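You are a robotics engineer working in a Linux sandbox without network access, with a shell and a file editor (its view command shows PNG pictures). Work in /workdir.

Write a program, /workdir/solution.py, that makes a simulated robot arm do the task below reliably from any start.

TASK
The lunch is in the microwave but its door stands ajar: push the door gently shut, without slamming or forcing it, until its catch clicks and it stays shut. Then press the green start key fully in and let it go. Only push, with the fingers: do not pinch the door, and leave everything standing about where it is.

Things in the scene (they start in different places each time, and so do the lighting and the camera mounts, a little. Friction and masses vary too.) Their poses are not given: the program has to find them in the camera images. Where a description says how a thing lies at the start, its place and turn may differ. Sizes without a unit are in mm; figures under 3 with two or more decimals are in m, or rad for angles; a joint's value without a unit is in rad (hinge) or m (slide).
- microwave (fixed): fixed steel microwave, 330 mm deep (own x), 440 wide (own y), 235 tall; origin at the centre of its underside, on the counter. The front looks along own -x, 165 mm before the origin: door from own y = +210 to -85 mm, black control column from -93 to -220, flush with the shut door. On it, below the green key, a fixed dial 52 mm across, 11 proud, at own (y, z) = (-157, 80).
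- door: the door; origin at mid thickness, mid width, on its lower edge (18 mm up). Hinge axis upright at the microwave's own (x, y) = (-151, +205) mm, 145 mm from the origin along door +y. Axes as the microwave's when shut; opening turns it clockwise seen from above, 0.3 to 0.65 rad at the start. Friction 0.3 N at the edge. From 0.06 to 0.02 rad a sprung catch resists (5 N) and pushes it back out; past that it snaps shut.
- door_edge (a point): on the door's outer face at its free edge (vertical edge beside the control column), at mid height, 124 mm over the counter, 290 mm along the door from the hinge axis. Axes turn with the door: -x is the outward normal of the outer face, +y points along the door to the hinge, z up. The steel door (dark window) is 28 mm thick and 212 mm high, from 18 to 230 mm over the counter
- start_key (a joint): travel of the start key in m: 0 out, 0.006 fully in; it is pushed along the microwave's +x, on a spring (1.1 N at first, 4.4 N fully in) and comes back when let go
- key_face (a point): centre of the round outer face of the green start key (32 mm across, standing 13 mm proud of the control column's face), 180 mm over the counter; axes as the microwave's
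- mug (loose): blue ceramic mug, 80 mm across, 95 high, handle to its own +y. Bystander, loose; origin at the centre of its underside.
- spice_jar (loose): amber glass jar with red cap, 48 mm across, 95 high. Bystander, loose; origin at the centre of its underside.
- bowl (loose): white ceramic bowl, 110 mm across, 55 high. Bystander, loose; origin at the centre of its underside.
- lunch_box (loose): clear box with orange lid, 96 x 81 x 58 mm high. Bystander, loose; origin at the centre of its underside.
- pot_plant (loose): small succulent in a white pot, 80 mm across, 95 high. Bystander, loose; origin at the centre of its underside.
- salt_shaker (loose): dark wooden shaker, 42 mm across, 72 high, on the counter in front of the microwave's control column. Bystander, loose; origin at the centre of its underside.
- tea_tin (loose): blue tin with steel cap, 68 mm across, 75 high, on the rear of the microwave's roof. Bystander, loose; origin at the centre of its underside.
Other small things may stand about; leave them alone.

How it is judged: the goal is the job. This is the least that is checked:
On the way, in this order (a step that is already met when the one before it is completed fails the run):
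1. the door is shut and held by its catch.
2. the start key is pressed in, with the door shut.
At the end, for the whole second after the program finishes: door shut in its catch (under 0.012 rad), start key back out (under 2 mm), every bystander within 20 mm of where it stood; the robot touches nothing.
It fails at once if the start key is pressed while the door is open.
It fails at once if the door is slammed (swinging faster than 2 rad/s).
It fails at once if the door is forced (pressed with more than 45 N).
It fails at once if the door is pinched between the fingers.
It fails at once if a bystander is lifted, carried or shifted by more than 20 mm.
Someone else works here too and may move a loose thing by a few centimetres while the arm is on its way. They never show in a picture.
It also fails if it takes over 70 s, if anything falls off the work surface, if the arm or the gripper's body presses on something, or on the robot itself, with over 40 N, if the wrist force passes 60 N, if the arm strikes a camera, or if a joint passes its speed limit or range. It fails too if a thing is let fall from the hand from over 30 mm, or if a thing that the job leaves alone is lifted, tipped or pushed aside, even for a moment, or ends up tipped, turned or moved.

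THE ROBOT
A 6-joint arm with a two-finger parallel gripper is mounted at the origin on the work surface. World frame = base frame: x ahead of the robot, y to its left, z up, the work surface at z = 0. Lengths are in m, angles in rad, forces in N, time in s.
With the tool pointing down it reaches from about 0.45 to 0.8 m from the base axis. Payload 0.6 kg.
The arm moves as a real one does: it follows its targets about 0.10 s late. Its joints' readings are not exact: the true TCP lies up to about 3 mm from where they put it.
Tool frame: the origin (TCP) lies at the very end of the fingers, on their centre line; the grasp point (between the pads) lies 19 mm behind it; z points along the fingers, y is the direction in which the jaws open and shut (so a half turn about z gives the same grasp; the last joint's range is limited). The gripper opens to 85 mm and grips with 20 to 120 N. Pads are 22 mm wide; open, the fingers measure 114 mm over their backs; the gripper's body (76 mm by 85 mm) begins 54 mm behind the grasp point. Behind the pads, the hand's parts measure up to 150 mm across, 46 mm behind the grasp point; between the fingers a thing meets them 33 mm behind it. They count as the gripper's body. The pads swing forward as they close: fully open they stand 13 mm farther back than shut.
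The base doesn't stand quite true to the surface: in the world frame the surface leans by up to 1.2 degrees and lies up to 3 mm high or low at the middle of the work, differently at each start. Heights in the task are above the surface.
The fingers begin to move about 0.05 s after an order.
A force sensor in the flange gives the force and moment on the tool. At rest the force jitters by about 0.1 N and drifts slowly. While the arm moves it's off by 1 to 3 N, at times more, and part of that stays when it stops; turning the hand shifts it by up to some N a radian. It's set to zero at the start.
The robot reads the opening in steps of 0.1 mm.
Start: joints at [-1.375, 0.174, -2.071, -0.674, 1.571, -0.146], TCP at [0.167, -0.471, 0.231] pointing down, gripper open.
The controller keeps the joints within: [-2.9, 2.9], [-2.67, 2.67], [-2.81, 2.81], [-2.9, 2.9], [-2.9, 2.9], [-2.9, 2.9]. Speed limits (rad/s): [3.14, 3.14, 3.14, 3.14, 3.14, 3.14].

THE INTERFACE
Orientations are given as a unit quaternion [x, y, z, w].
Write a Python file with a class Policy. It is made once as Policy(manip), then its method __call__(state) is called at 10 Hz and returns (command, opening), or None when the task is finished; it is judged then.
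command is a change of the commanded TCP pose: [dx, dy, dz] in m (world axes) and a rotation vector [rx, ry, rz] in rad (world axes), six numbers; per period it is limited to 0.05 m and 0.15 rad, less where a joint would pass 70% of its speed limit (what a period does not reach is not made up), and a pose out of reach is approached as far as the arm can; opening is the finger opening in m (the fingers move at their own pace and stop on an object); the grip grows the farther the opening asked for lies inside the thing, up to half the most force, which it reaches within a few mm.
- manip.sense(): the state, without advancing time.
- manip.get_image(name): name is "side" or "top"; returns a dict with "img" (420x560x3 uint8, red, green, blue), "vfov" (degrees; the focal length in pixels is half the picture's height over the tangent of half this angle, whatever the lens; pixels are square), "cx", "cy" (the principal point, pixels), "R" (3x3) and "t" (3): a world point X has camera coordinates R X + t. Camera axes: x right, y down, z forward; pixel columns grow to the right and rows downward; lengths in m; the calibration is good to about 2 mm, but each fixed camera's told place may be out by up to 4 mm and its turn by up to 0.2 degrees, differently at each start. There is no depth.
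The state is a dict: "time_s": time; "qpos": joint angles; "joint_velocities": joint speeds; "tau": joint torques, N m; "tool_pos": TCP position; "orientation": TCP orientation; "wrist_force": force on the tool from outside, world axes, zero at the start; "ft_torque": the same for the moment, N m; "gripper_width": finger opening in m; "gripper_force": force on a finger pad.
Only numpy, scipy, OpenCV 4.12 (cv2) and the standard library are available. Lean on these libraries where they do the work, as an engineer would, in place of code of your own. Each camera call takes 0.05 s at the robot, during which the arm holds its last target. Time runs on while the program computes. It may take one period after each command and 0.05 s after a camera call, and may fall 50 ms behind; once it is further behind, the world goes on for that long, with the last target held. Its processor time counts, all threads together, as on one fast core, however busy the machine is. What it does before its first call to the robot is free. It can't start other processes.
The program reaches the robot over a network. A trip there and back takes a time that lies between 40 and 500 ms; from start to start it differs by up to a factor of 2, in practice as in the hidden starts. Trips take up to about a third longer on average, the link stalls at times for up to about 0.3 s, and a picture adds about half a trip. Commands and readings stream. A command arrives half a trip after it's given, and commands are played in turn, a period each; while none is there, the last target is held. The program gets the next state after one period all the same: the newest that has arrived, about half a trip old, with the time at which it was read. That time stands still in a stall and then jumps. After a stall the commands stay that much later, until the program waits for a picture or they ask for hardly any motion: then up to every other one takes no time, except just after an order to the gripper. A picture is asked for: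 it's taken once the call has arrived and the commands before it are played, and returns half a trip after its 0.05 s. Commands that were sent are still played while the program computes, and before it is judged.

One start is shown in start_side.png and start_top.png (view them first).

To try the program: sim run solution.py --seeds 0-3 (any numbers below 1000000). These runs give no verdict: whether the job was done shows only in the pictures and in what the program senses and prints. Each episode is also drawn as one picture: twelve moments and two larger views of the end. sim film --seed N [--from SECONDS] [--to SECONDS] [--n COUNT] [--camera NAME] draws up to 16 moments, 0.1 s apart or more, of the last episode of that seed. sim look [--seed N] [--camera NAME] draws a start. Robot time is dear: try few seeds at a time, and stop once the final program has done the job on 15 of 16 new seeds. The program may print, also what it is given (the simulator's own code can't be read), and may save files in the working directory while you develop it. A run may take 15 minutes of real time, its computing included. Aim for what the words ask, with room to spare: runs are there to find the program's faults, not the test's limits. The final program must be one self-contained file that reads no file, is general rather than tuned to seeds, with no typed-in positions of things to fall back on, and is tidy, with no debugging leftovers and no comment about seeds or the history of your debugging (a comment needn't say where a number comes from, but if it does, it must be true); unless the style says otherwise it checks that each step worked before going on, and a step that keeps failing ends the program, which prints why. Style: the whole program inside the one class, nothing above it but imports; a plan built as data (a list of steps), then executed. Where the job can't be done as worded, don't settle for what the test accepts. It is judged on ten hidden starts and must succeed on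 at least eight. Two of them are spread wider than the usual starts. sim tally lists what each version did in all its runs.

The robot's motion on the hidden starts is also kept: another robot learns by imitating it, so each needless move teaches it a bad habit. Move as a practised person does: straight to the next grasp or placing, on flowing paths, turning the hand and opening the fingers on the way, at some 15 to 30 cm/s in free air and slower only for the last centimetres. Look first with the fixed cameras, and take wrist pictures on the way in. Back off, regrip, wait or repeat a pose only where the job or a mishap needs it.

View /workdir/start_side.png

View /workdir/start_top.png

```bash
cd /workdir; ls -la; sim --help; sim run --help; sim look --help; sim film --help; nproc; python3 -c "import cv2,scipy,numpy;print(cv2.__version__,scipy.__version__,numpy.__version__)"
```

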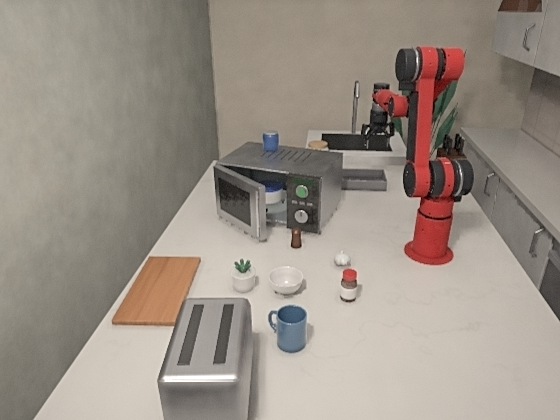

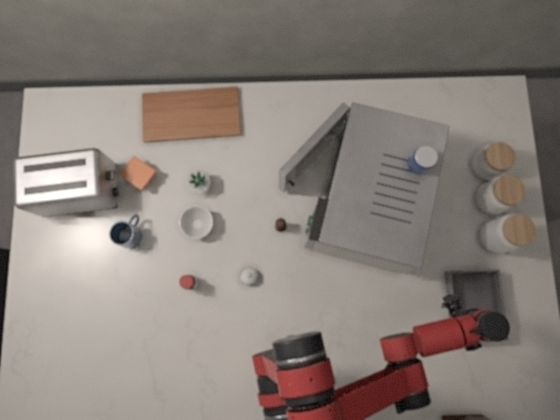

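```text
total 564
drwxr-xr-x  3 agent agent   4096 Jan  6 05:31 .
drwxr-xr-x 23 root  root    4096 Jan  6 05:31 ..
drwxr-xr-x  2 agent agent   4096 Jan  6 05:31 pics
-rw-r--r--  1 agent agent 291266 Jan  1  1970 start_side.png
-rw-r--r--  1 agent agent 268960 Jan  1  1970 start_top.png
usage: sim [-h] {run,look,film,tally} ...

positional arguments:
  {run,look,film,tally}

options:
  -h, --help            show this help message and exit
usage: sim run [-h] [--seeds SEEDS] [--film] program

positional arguments:
  program

options:
  -h, --help     show this help message and exit
  --seeds SEEDS
  --film
usage: sim look [-h] [--seed SEED] [--camera CAMERA]

options:
  -h, --help       show this help message and exit
  --seed SEED
  --camera CAMERA
usage: sim film [-h] [--seed SEED] [--from START] [--to STOP] [--n N]
                [--camera CAMERA]

options:
  -h, --help       show this help message and exit
  --seed SEED
  --from START
  --to STOP
  --n N
  --camera CAMERA
4
4.12.0 1.16.1 2.3.5
```

```bash
cd /workdir; mkdir -p data; cat > probe.py <<'E'
import numpy as np, pickle, time, os
class Policy:
    def __init__(s, m):
        s.m=m
    def __call__(s, st):
        d={'st':st}
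        for n in ('side','top'):
            d[n]=s.m.get_image(n)
        d['st2']=s.m.sense()
        pickle.dump(d,open('/workdir/data/p_%d.pkl'%time.time_ns(),'wb'))
        print(st, d['st2']['time_s'])
        for n in ('side','top'): print({k:v for k,v in d[n].items() if k!='img'})
        return None
E
sim run probe.py --seeds 0-1; sim look --seed 2; ls -la . pics data; sim tally
```

```text
seed 0: ran (2.37 s)
  peaks (forces smoothed over 0.04 s; joint_speed as a share of its limit): {'wrist_N': 0.44, 'joint_speed': 0.0}
  printed:
    {'time_s': 0.0, 'qpos': array([-1.37525867,  0.17946004, -2.08002871, -0.66847213,  1.57081111,
           -0.14621645]), 'joint_velocities': array([ 1.24748144e-03, -4.48784102e-03,  5.23724302e-03, -5.51346950e-03,
           -1.08370828e-03, -3.54478843e-05]), 'tau': array([-1.30369923e-01, -2.18368622e+01,  1.59774193e+01, -4.78733572e+00,
           -2.61246490e-03,  5.71350630e-03]), 'tool_pos': array([ 0.16608248, -0.46591288,  0.22341566]), 'orientation': array([ 0.81674831, -0.57690553, -0.00732098, -0.00697244]), 'wrist_force': array([0., 0., 0.]), 'ft_torque': array([-2.79766816e-05, -3.93640848e-04,  2.38117443e-04]), 'gripper_force': 0.0, 'gripper_width': 0.08537600000000001} 0.925
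    {'vfov': 50.28085095305518, 'cx': 287.2918373613901, 'cy': 212.00003313074814, 'R': array([[-0.99248192, -0.1213234 ,  0.01613292],
           [-0.06676562,  0.42620999, -0.90215708],
           [ 0.10257675, -0.89645172, -0.43110594]]), 't': array([0.51988059, 0.17649154, 1.57812245])}
    {'vfov': 48.04696433729239, 'cx': 277.7120294904917, 'cy': 201.94211740207396, 'R': array([[-0.01997759, -0.99971366, -0.0131717 ],
           [-0.97692604,  0.0223208 , -0.21240833],
           [ 0.21264151,  0.00862437, -0.97709222]]), 't': array([0.00432176, 0.54582521, 1.48534781])}
seed 1: ran (2.33 s)
  peaks (forces smoothed over 0.04 s; joint_speed as a share of its limit): {'wrist_N': 0.44, 'joint_speed': 0.0}
  printed:
    {'time_s': 0.0, 'qpos': array([-1.37543117,  0.17952084, -2.07998979, -0.66849099,  1.57075747,
           -0.14619611]), 'joint_velocities': array([ 0.00052728, -0.00347036,  0.00567218, -0.00444376,  0.00153188,
            0.00096506]), 'tau': array([ 3.65114748e-01, -2.20565329e+01,  1.58965871e+01, -4.77438930e+00,
            3.02969235e-02,  1.33315528e-02]), 'tool_pos': array([ 0.1659931 , -0.46596025,  0.22340633]), 'orientation': array([ 0.81669282, -0.57698405, -0.00734002, -0.00695461]), 'wrist_force': array([0., 0., 0.]), 'ft_torque': array([0.00456252, 0.00304151, 0.00171921]), 'gripper_force': 0.0, 'gripper_width': 0.08537600000000001} 0.8667
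    {'vfov': 50.28085095305518, 'cx': 287.2918373613901, 'cy': 212.00003313074814, 'R': array([[-0.99488499, -0.10093402, -0.00402345],
           [-0.03955136,  0.42588129, -0.90391417],
           [ 0.0929492 , -0.8991315 , -0.42769498]]), 't': array([0.52425059, 0.15538526, 1.60202595])}
    {'vfov': 48.04696433729239, 'cx': 277.7120294904917, 'cy': 201.94211740207396, 'R': array([[-3.58359269e-02, -9.99335825e-01, -6.61022320e-03],
           [-9.78618647e-01,  3.64320167e-02, -2.02430856e-01],
           [ 2.02537230e-01, -7.85409671e-04, -9.79274248e-01]]), 't': array([0.02703392, 0.5453744 , 1.51304046])}
2 run
picture: /workdir/pics/look_1.png
.:
total 572
drwxr-xr-x  4 agent agent   4096 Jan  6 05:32 .
drwxr-xr-x 23 root  root    4096 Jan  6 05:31 ..
drwxr-xr-x  2 agent agent   4096 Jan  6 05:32 data
drwxr-xr-x  2 agent agent   4096 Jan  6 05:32 pics
-rw-r--r--  1 agent agent    444 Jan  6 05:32 probe.py
-rw-r--r--  1 agent agent 291266 Jan  1  1970 start_side.png
-rw-r--r--  1 agent agent 268960 Jan  1  1970 start_top.png

data:
total 2768
drwxr-xr-x 2 agent agent    4096 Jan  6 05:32 .
drwxr-xr-x 4 agent agent    4096 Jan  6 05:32 ..
-rw-r--r-- 1 agent agent 1413021 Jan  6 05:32 p_1799213532988380054.pkl
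-rw-r--r-- 1 agent agent 1413021 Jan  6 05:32 p_1799213533006630957.pkl

pics:
total 300
drwxr-xr-x 2 agent agent   4096 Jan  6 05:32 .
drwxr-xr-x 4 agent agent   4096 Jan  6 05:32 ..
-rw-r--r-- 1 agent agent 296063 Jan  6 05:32 look_1.png
version 1, probe.py: 2 runs, on seeds 0-1; peak wrist force 0 N, highest fall 0 mm, largest shift of a thing to be left alone 0 mm
The program as it stands hasn't run.
```

View /workdir/pics/look_1.png

```bash
cd /workdir; sed -i '/print/d' probe.py; sim run probe.py --seeds 2-11 | tail -3; cat > mont.py <<'E'
import pickle,glob,cv2,numpy as np
F=sorted(glob.glob('data/p_*.pkl'))
D=[pickle.load(open(f,'rb')) for f in F]
for n in('side','top'):
    ims=[d[n]['img'][:,:,::-1] for d in D]
    cv2.imwrite(f'm_{n}.png',np.vstack([np.hstack(ims[i:i+3]) for i in range(0,12,3)]))
cv2.imwrite('z.png',np.vstack([cv2.resize(D[0]['side']['img'][110:270,180:380,::-1],None,fx=5,fy=5,interpolation=cv2.INTER_CUBIC),cv2.resize(D[0]['top']['img'][80:280,260:460,::-1],None,fx=5,fy=5,interpolation=cv2.INTER_CUBIC)]))
E
python3 mont.py
```

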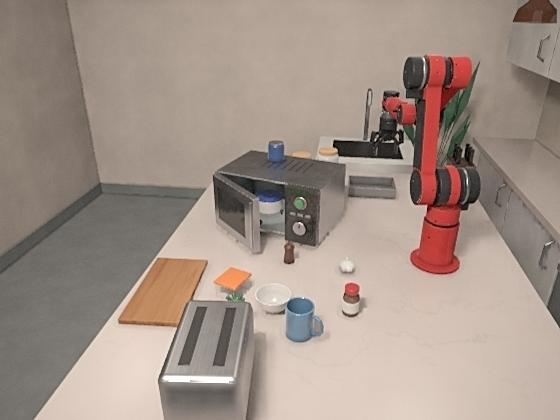

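```text
seed 11: ran (2.38 s)
  peaks (forces smoothed over 0.04 s; joint_speed as a share of its limit): {'wrist_N': 0.05, 'joint_speed': 0.0}
10 run
```

View /workdir/m_side.png

View /workdir/m_top.png

View /workdir/z.png

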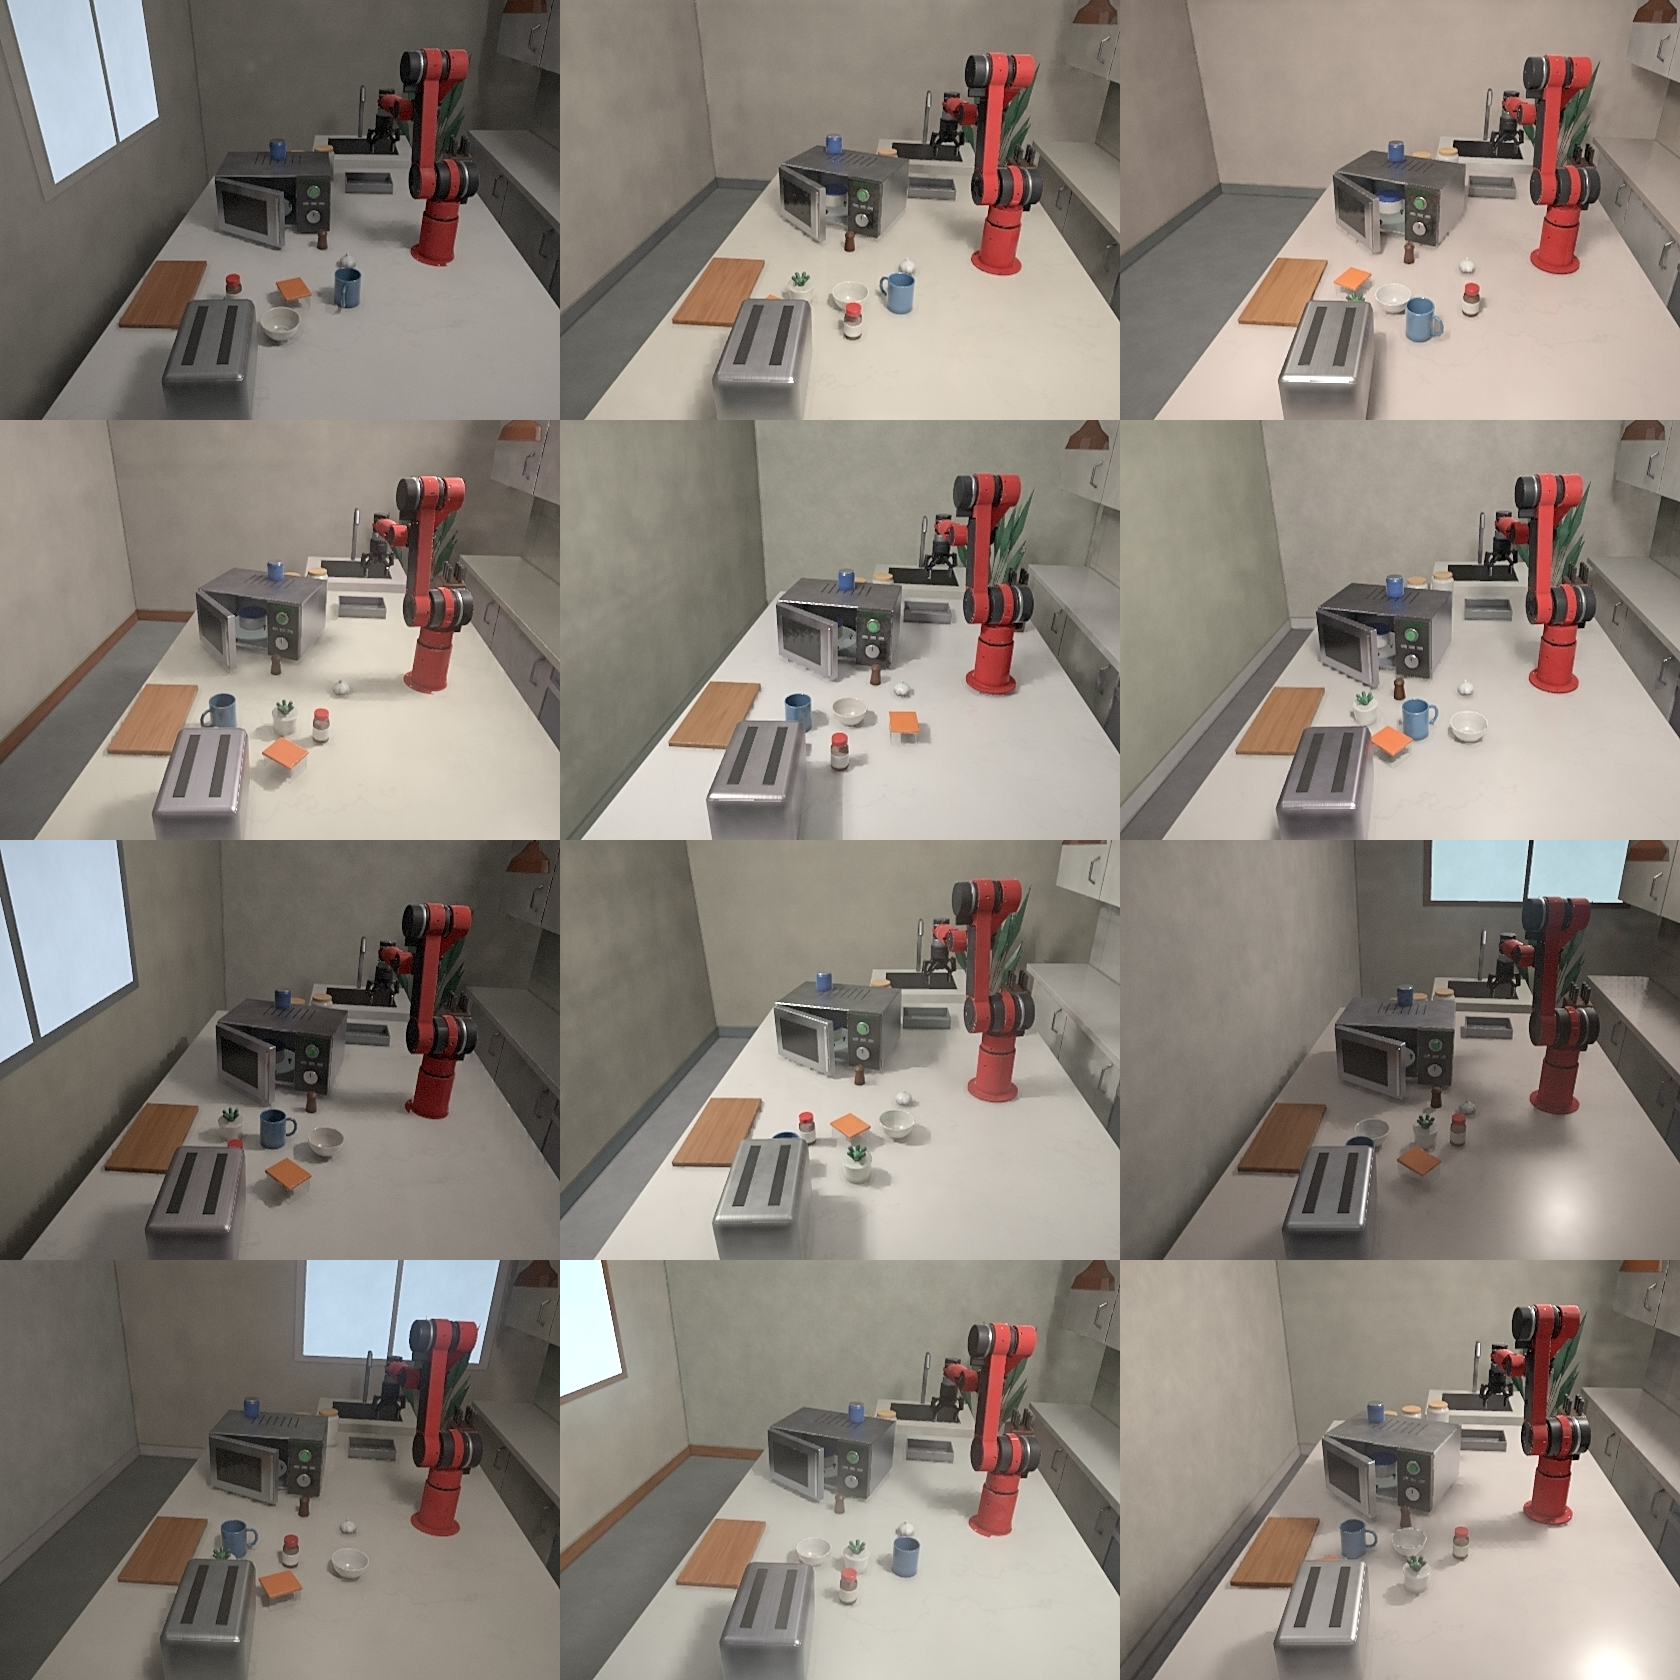

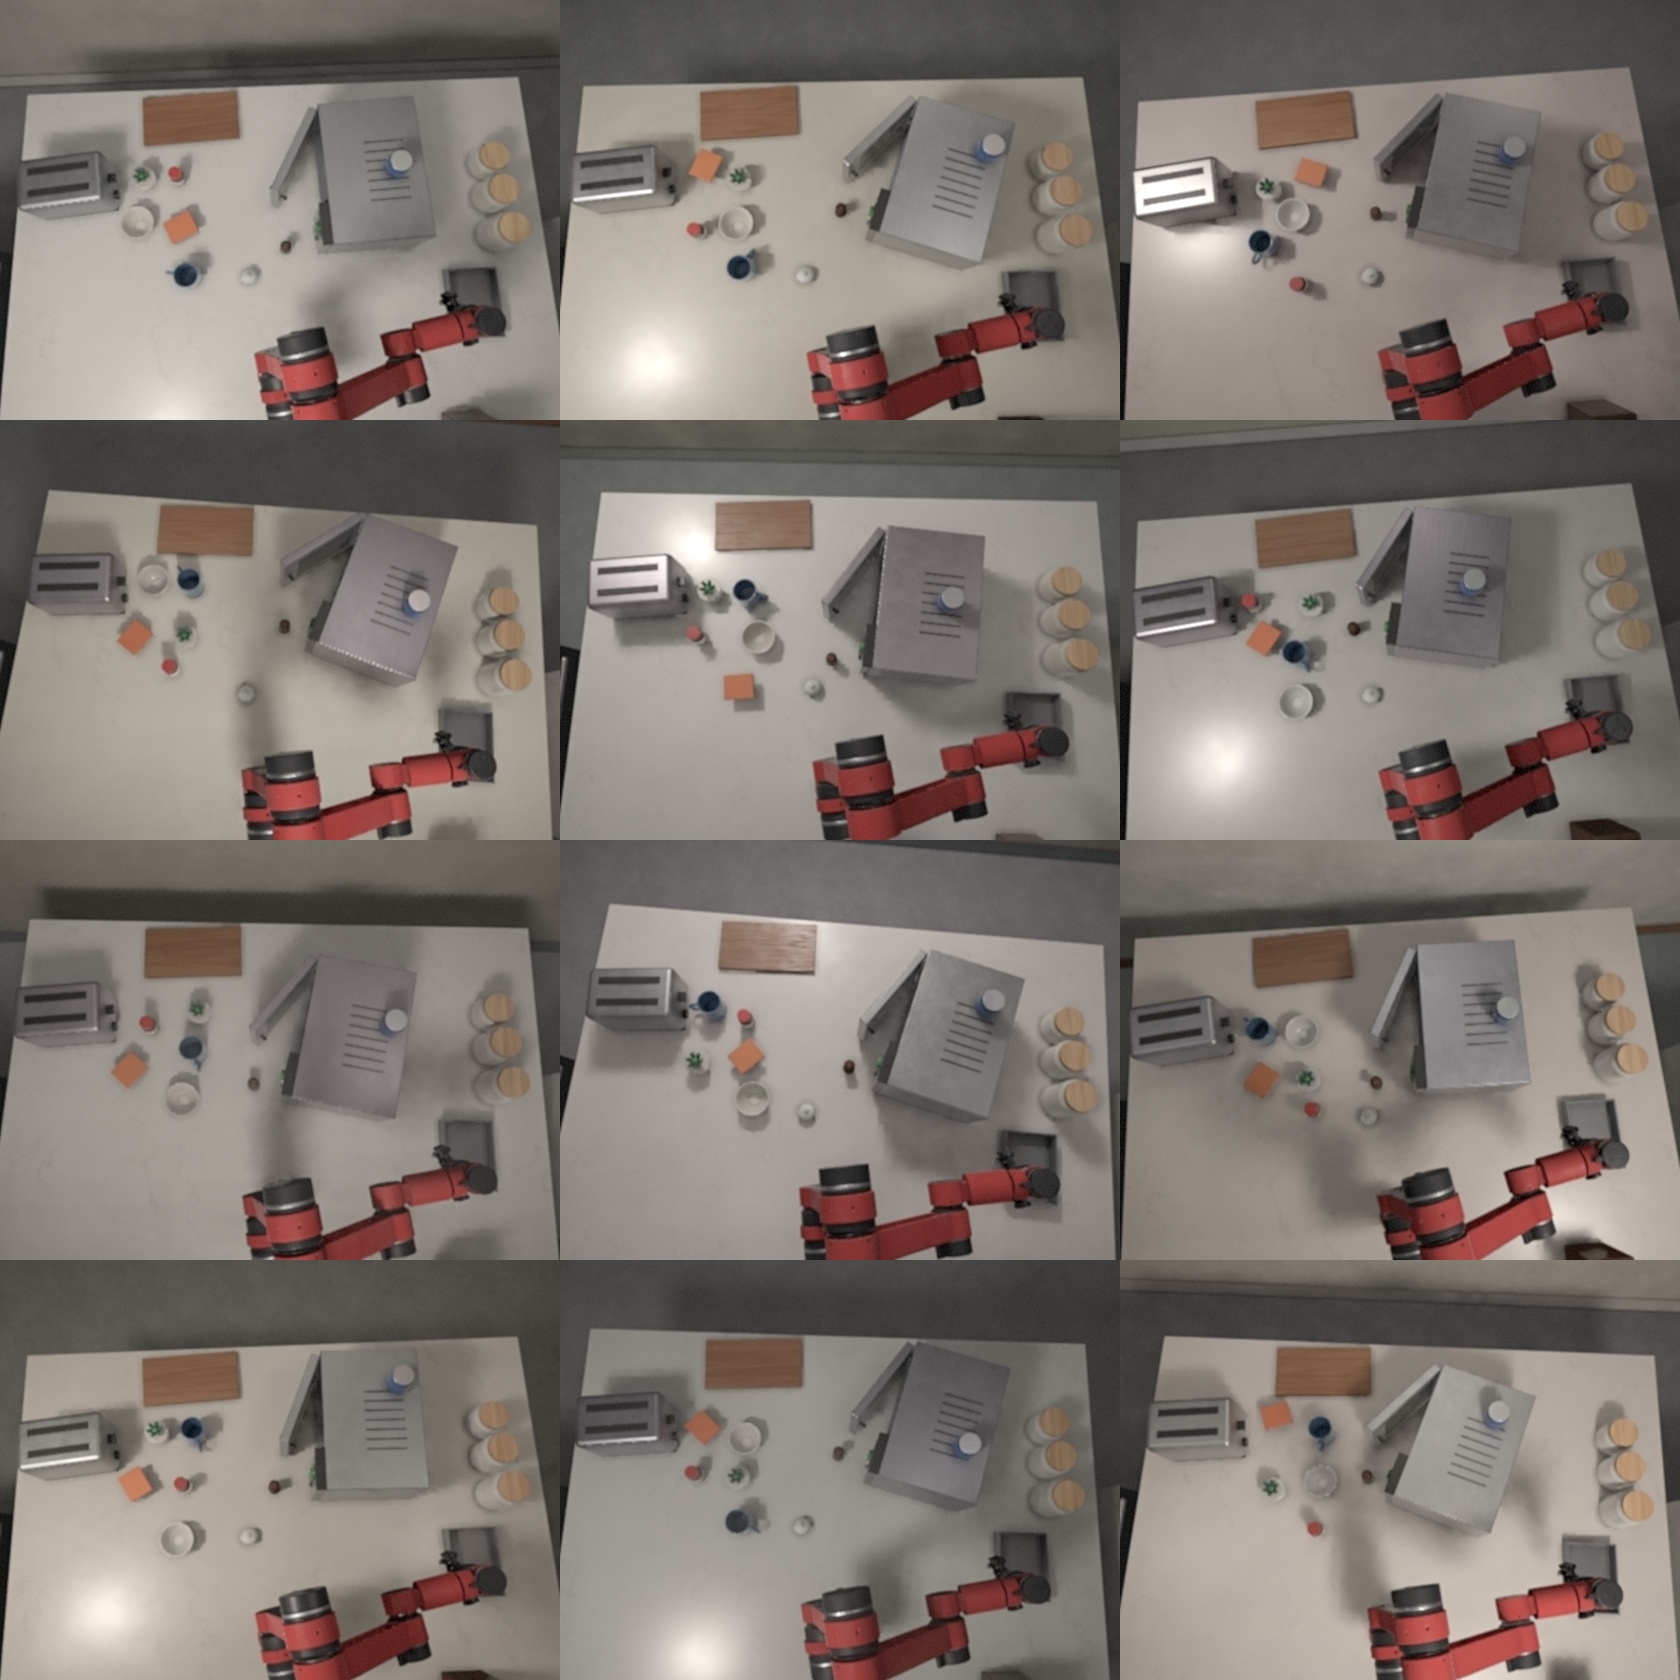

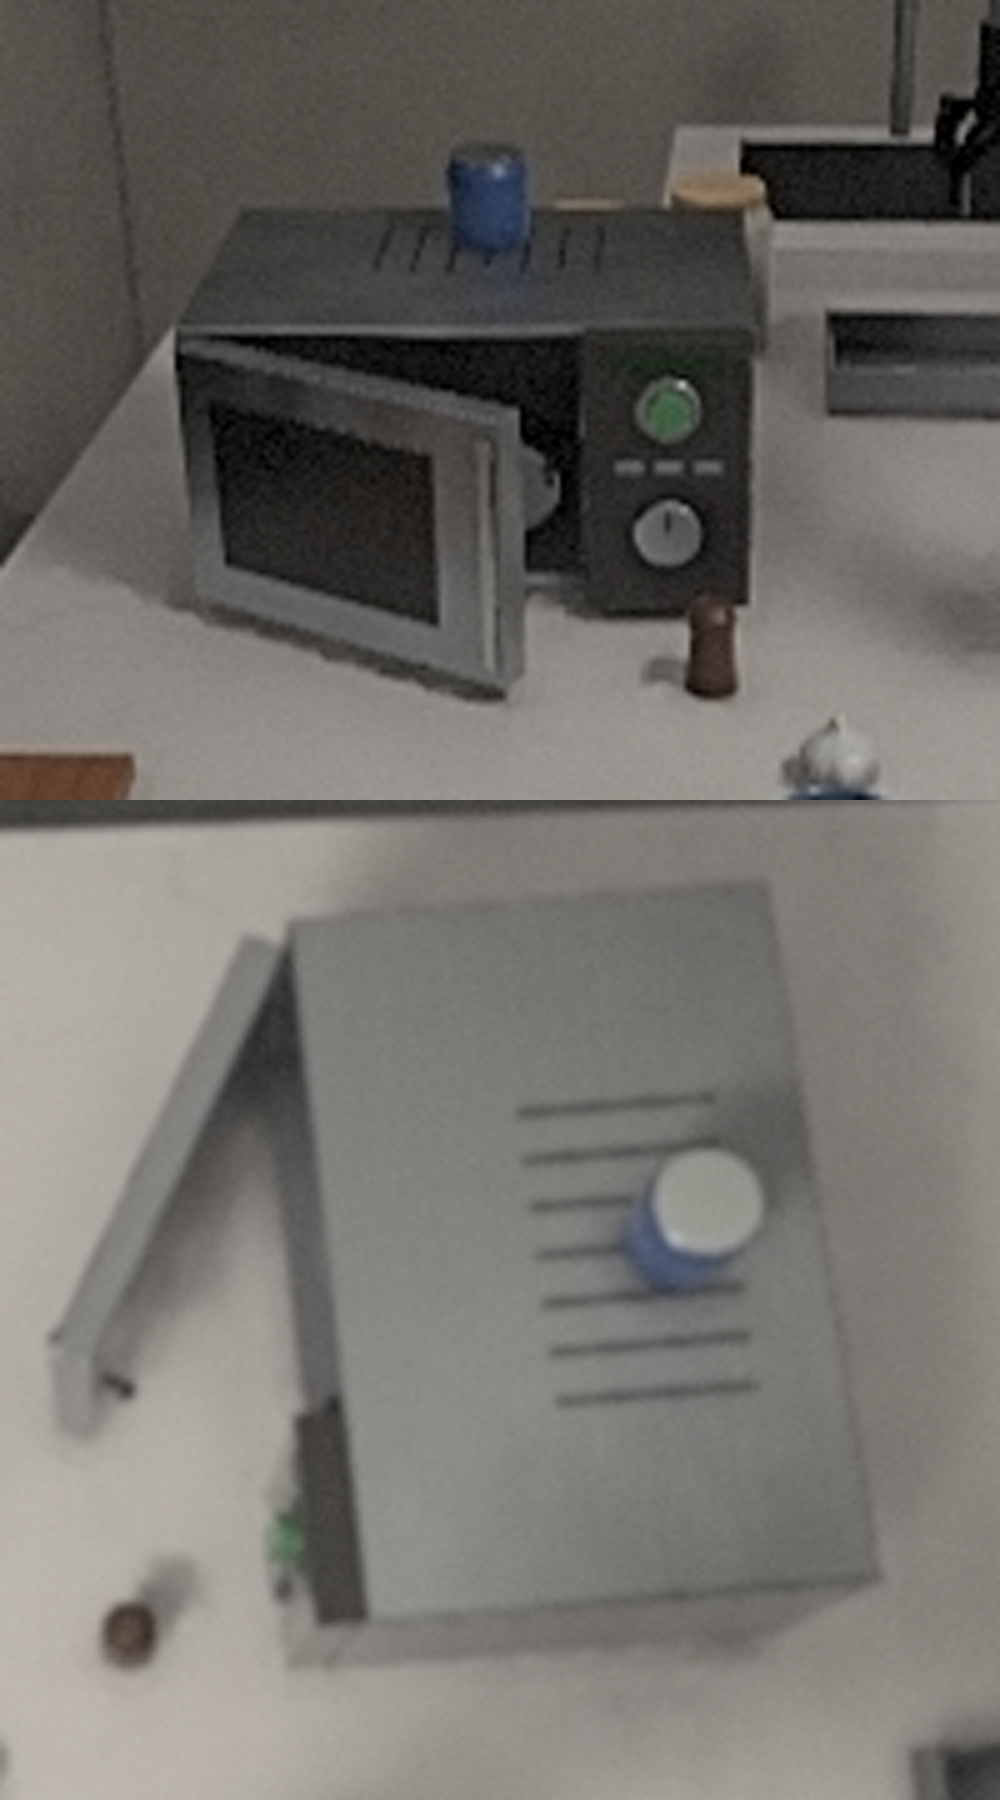

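```bash
cd /workdir; cat > v0.py <<'E'
import pickle,glob,cv2,numpy as np
from scipy.optimize import least_squares,minimize
from scipy.ndimage import map_coordinates
from scipy.spatial.transform import Rotation as Rot
F=sorted(glob.glob('data/p_*.pkl'))
D=[pickle.load(open(f,'rb')) for f in F]
def proj(c,X):
    f=210/np.tan(np.radians(c['vfov'])/2); P=X@c['R'].T+c['t']
    return P[...,:2]/P[...,2:]*f+[c['cx'],c['cy']]
def back(c,uv,z):
    f=210/np.tan(np.radians(c['vfov'])/2); o=-c['R'].T@c['t']; d=c['R'].T@np.array([(uv[0]-c['cx'])/f,(uv[1]-c['cy'])/f,1])
    return o+d*(z-o[2])/d[2]
if __name__=='__main__':
  for d in D:
    out=[]
    for n in('side','top'):
        c=d[n];im=cv2.GaussianBlur(c['img'].astype(np.float32),(0,0),.8)
        g=(im[...,1]-np.maximum(im[...,0],im[...,2]))/(im[...,1]+20)
        k,l,s,ce=cv2.connectedComponentsWithStats((g>.13).astype(np.uint8))
        for i in range(1,k):
            X=back(c,ce[i],.18)
            if s[i,4]>6 and X[0]>.2 and -.3<X[1]<.1: out.append((n,s[i,2:].tolist(),X[:2].round(4).tolist(),float(g[l==i].max().round(2))))
    print(out)
  print([(-D[0][n]['R'].T@D[0][n]['t']) for n in('side','top')])
E
python3 v0.py
```

```text
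[('side', [18, 4, 54], [0.445, -0.2137], 0.17000000178813934), ('side', [8, 9, 60], [0.4397, -0.1174], 0.27000001072883606), ('top', [3, 7, 18], [0.438, -0.109], 0.1599999964237213)]
[('side', [17, 5, 55], [0.4898, -0.2013], 0.1899999976158142), ('side', [9, 8, 52], [0.4848, -0.1011], 0.27000001072883606)]
[('side', [8, 8, 49], [0.4991, -0.0227], 0.2800000011920929)]
[('side', [4, 4, 14], [0.5346, -0.0846], 0.1599999964237213)]
[('side', [19, 4, 46], [0.4297, -0.1483], 0.17000000178813934), ('side', [10, 10, 78], [0.42, -0.0465], 0.30000001192092896), ('top', [2, 4, 7], [0.4201, -0.052], 0.14000000059604645)]
[('side', [19, 6, 73], [0.5079, -0.0523], 0.1899999976158142), ('side', [10, 10, 84], [0.5028, 0.037], 0.30000001192092896), ('top', [2, 5, 10], [0.501, 0.0294], 0.14000000059604645)]
[('side', [11, 4, 22], [0.4201, -0.1285], 0.15000000596046448), ('side', [8, 9, 63], [0.4278, -0.0321], 0.3199999928474426)]
[('side', [9, 8, 54], [0.4664, -0.1123], 0.25), ('top', [4, 5, 15], [0.4641, -0.1161], 0.1599999964237213)]
[('side', [6, 7, 32], [0.4318, -0.0565], 0.20000000298023224)]
[('side', [9, 9, 60], [0.4903, -0.0804], 0.28999999165534973), ('top', [2, 5, 8], [0.4902, -0.101], 0.14000000059604645)]
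[('side', [7, 6, 35], [0.5273, -0.0968], 0.20999999344348907)]
[('side', [7, 7, 38], [0.4842, 0.0466], 0.2199999988079071)]
[array([0.37880771, 1.42717104, 0.82774269]), array([0.22823532, 0.00833523, 1.59226087])]
```

```bash
cd /workdir; cat > v1.py <<'E'
from v0 import *
def seg(a,b,n=20):
    a,b=np.array(a)/1e3,np.array(b)/1e3;t=np.linspace(.08,.92,n)[:,None]
    return np.stack([a+(b-a)*t,a+(b-a)*(t+.01)],1)
def poly(P,n=20): return np.concatenate([seg(P[i],P[(i+1)%len(P)],n) for i in range(len(P))])
roof=poly([(-137,220,235),(165,220,235),(165,-220,235),(-137,-220,235)])
col=poly([(-137,-93,235),(-165,-93,235),(-165,-220,235),(-137,-220,235)],6)
dtop=poly([(-165,210,230),(-165,-85,230),(-137,-85,230),(-137,210,230)])
dface=poly([(-165,210,230),(-165,-85,230),(-165,-85,18),(-165,210,18)])
def rz(a): return np.array([[np.cos(a),-np.sin(a),0],[np.sin(a),np.cos(a),0],[0,0,1]])
H=np.array([-.151,.205,0])
def W(p,X): return X@rz(p[2]).T+[p[0],p[1],0]
def Dr(a,X): return (X-H)@rz(-a).T+H
def grads(c,s):
    g=np.log(c['img'].astype(np.float32).mean(2)+15);g=cv2.GaussianBlur(g,(0,0),s)
    return cv2.Sobel(g,-1,1,0)/8,cv2.Sobel(g,-1,0,1)/8
def score(c,G,X):
    u=proj(c,X);t=u[:,1]-u[:,0];t/=np.linalg.norm(t,axis=1)[:,None];q=u[:,0,::-1].T
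    return np.sqrt(np.abs(map_coordinates(G[0],q,order=1)*t[:,1]-map_coordinates(G[1],q,order=1)*t[:,0])).mean()
P=[]
for i,d in enumerate(D):
    c=d['side'];im=cv2.GaussianBlur(c['img'].astype(np.float32),(0,0),.8)
    g=(im[...,1]-np.maximum(im[...,0],im[...,2]))/(im[...,1]+20)
    k,l,s,ce=cv2.connectedComponentsWithStats((g>.12).astype(np.uint8))
    G={n:grads(d[n],1.2) for n in('side','top')}
    def S(p): return sum(score(d[n],G[n],W(p,np.concatenate([roof,col]))) for n in G)
    best=[]
    for j in range(1,k):
        if s[j,4]<10 or s[j,2]>14 or abs(back(c,ce[j],.18)[1])>.3: continue
        for z in np.arange(.168,.193,.003):
            K=back(c,ce[j],z)
            for a in np.radians(np.arange(-130,-50,1.)):
                o=K-rz(a)@[-.178,-.157,0];p=[o[0],o[1],a];best.append((S(p),p))
    p=max(best)[1]
    p=minimize(lambda p:-S(p),p,method='Nelder-Mead',options=dict(initial_simplex=np.vstack([p,p+np.diag([.003,.003,.01])]))).x
    A=np.arange(0,.9,.004);sc=[score(d['top'],G['top'],W(p,Dr(a,dtop)))+score(d['side'],G['side'],W(p,Dr(a,dface))) for a in A]
    a=A[np.argmax(sc)];P.append([*p,a]);print(i,np.round(p[:2],4),np.degrees(p[2]).round(1),a.round(3),S(p))
np.save('P.npy',P)
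def rect(c,X): u=proj(c,X).astype(np.float32);return cv2.remap(c['img'],u[...,0],u[...,1],cv2.INTER_CUBIC).astype(float)
def grid(im,x0,y0):
    im=np.clip(im[...,::-1]*1.3,0,255).astype(np.uint8).copy();im=cv2.resize(im,None,fx=2,fy=2)
    for k in range(0,im.shape[1],100): cv2.line(im,(k,0),(k,12),(0,255,255));cv2.putText(im,str(x0-k//2),(k+2,24),0,.4,(0,255,255))
    for k in range(0,im.shape[0],100): cv2.line(im,(0,k),(12,k),(0,255,255));cv2.putText(im,str(y0-k//2),(14,k+4),0,.4,(0,255,255))
    return im
y,x=np.meshgrid(np.arange(250,-250,-1)/1e3,np.arange(200,-200,-1)/1e3)
a=np.mean([rect(d['top'],W(p,np.dstack([x,y,x*0+.235]))) for d,p in zip(D,P)],0)
y,z=np.meshgrid(np.arange(250,-250,-1)/1e3,np.arange(250,-20,-1)/1e3)
b=np.mean([rect(d['side'],W(p,np.dstack([y*0-.165,y,z]))) for d,p in zip(D,P)],0)
c=np.mean([rect(d['side'],W(p,Dr(p[3],np.dstack([y*0-.165,y,z])))) for d,p in zip(D,P)],0)
cv2.imwrite('z.png',np.vstack([grid(a,250,200),grid(b,250,250),grid(c,250,250)]))
E
python3 v1.py
```

View /workdir/z.png

```text
0 [ 0.6017 -0.2716] -86.8 0.0 0.48312315143370665
1 [ 0.5879 -0.3135] -106.3 0.384 0.41640804099479045
2 [ 0.5995 -0.2182] -106.9 0.3 0.4322090295197116
3 [ 0.6275 -0.3027] -107.7 0.0 0.460344074854664
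4 [ 0.5605 -0.238 ] -95.6 0.54 0.5609931456951995
5 [ 0.6123 -0.1727] -103.3 0.0 0.470695758751578
6 [ 0.5516 -0.2235] -100.3 0.484 0.5115993381477136
7 [ 0.5724 -0.3171] -103.5 0.0 0.5164450115166458
8 [ 0.5849 -0.2211] -90.8 0.456 0.5763687351561705
9 [ 0.6425 -0.2742] -90.9 0.0 0.4264854642501036
10 [ 0.6339 -0.2833] -103.8 0.268 0.36750983148210137
11 [ 0.5693 -0.171 ] -108.3 0.0 0.48181111900141366
```

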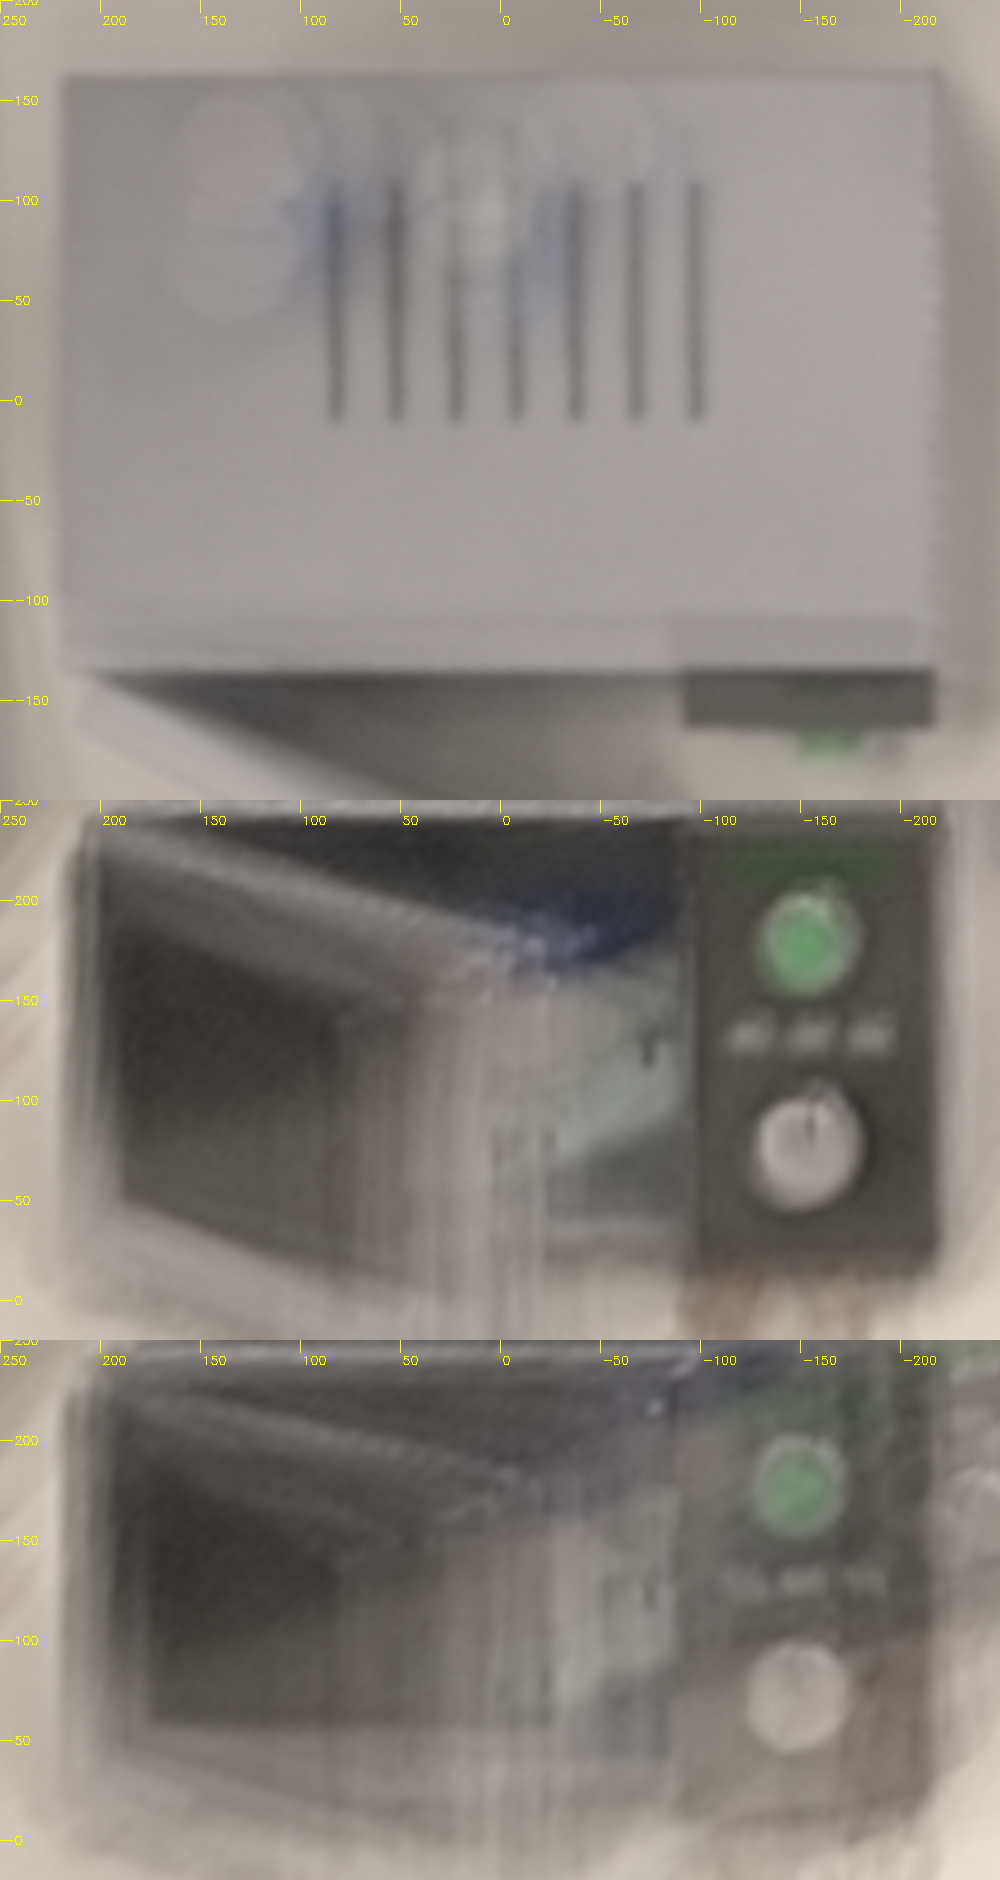

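```bash
cd /workdir; sed -i 's/np.arange(0,.9,.004)/np.arange(0.2,.9,.004)/' v1.py; cat >> v1.py <<'E'
y,x=np.meshgrid(np.arange(250,-250,-1)/1e3,np.arange(-100,-220,-1)/1e3)
e=np.mean([rect(d['top'],W(p,Dr(p[3],np.dstack([x,y,x*0+.23])))) for d,p in zip(D,P)],0)
cv2.imwrite('z.png',np.vstack([grid(e,250,-100),grid(c,250,250)]))
E
python3 v1.py
```

View /workdir/z.png

```text
0 [ 0.6017 -0.2716] -86.8 0.444 0.48312315143370665
1 [ 0.5879 -0.3135] -106.3 0.384 0.41640804099479045
2 [ 0.5995 -0.2182] -106.9 0.3 0.4322090295197116
3 [ 0.6275 -0.3027] -107.7 0.544 0.460344074854664
4 [ 0.5605 -0.238 ] -95.6 0.54 0.5609931456951995
5 [ 0.6123 -0.1727] -103.3 0.428 0.470695758751578
6 [ 0.5516 -0.2235] -100.3 0.484 0.5115993381477136
7 [ 0.5724 -0.3171] -103.5 0.244 0.5164450115166458
8 [ 0.5849 -0.2211] -90.8 0.456 0.5763687351561705
9 [ 0.6425 -0.2742] -90.9 0.388 0.4264854642501036
10 [ 0.6339 -0.2833] -103.8 0.268 0.36750983148210137
11 [ 0.5693 -0.171 ] -108.3 0.472 0.48181111900141366
```

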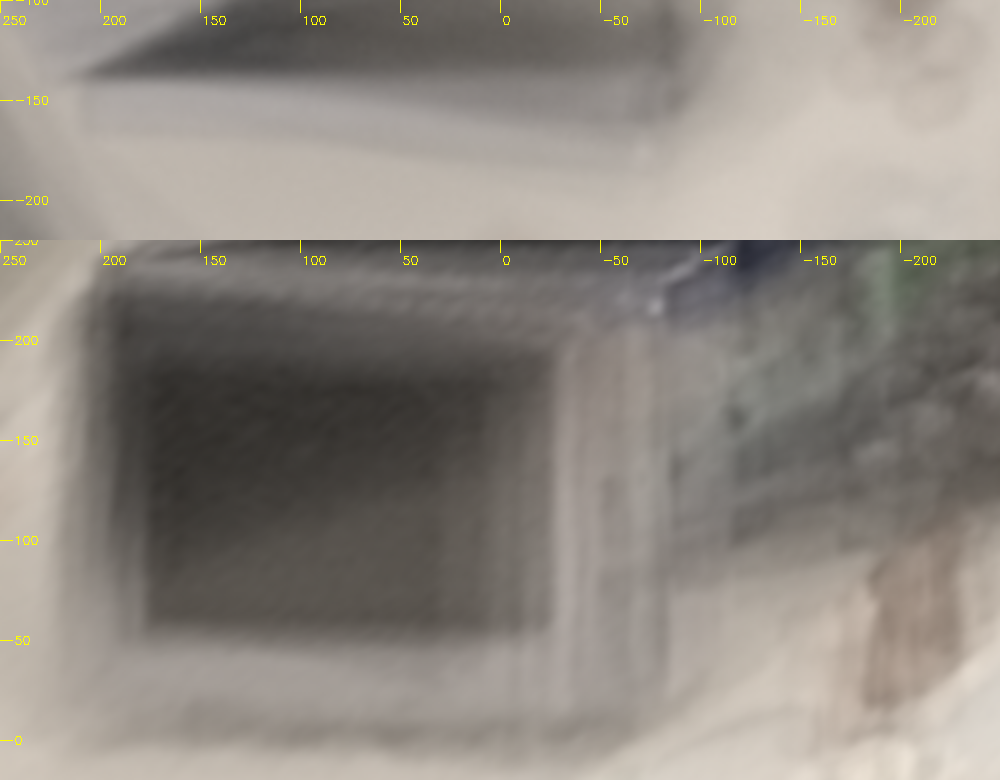

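```bash
cd /workdir; python3 - <<'E'
s=open('v1.py').read()
s=s.replace("+score(d['side'],G['side'],W(p,Dr(a,dface))) for","+score(d['side'],G['side'],W(p,Dr(a,dface)))+2*sscore(d['side'],G['side'],W(p,Dr(a,win))) for")
s=s.replace("P=[]\n","""P=[]
win=poly([(-165,177,193),(-165,-25,193),(-165,-25,55),(-165,177,55)])
def sscore(c,G,X):
    u=proj(c,X);t=u[:,1]-u[:,0];t/=np.linalg.norm(t,axis=1)[:,None];q=u[:,0,::-1].T
    v=map_coordinates(G[0],q,order=1)*t[:,1]-map_coordinates(G[1],q,order=1)*t[:,0]
    return (np.sign(v)*np.sqrt(abs(v))).mean()
""")
open('v1.py','w').write(s)
E
python3 v1.py
```

View /workdir/z.png

```text
0 [ 0.6017 -0.2716] -86.8 0.536 0.48312315143370665
1 [ 0.5879 -0.3135] -106.3 0.468 0.41640804099479045
2 [ 0.5995 -0.2182] -106.9 0.48 0.4322090295197116
3 [ 0.6275 -0.3027] -107.7 0.652 0.460344074854664
4 [ 0.5605 -0.238 ] -95.6 0.512 0.5609931456951995
5 [ 0.6123 -0.1727] -103.3 0.44 0.470695758751578
6 [ 0.5516 -0.2235] -100.3 0.492 0.5115993381477136
7 [ 0.5724 -0.3171] -103.5 0.408 0.5164450115166458
8 [ 0.5849 -0.2211] -90.8 0.452 0.5763687351561705
9 [ 0.6425 -0.2742] -90.9 0.4 0.4264854642501036
10 [ 0.6339 -0.2833] -103.8 0.336 0.36750983148210137
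11 [ 0.5693 -0.171 ] -108.3 0.492 0.48181111900141366
```

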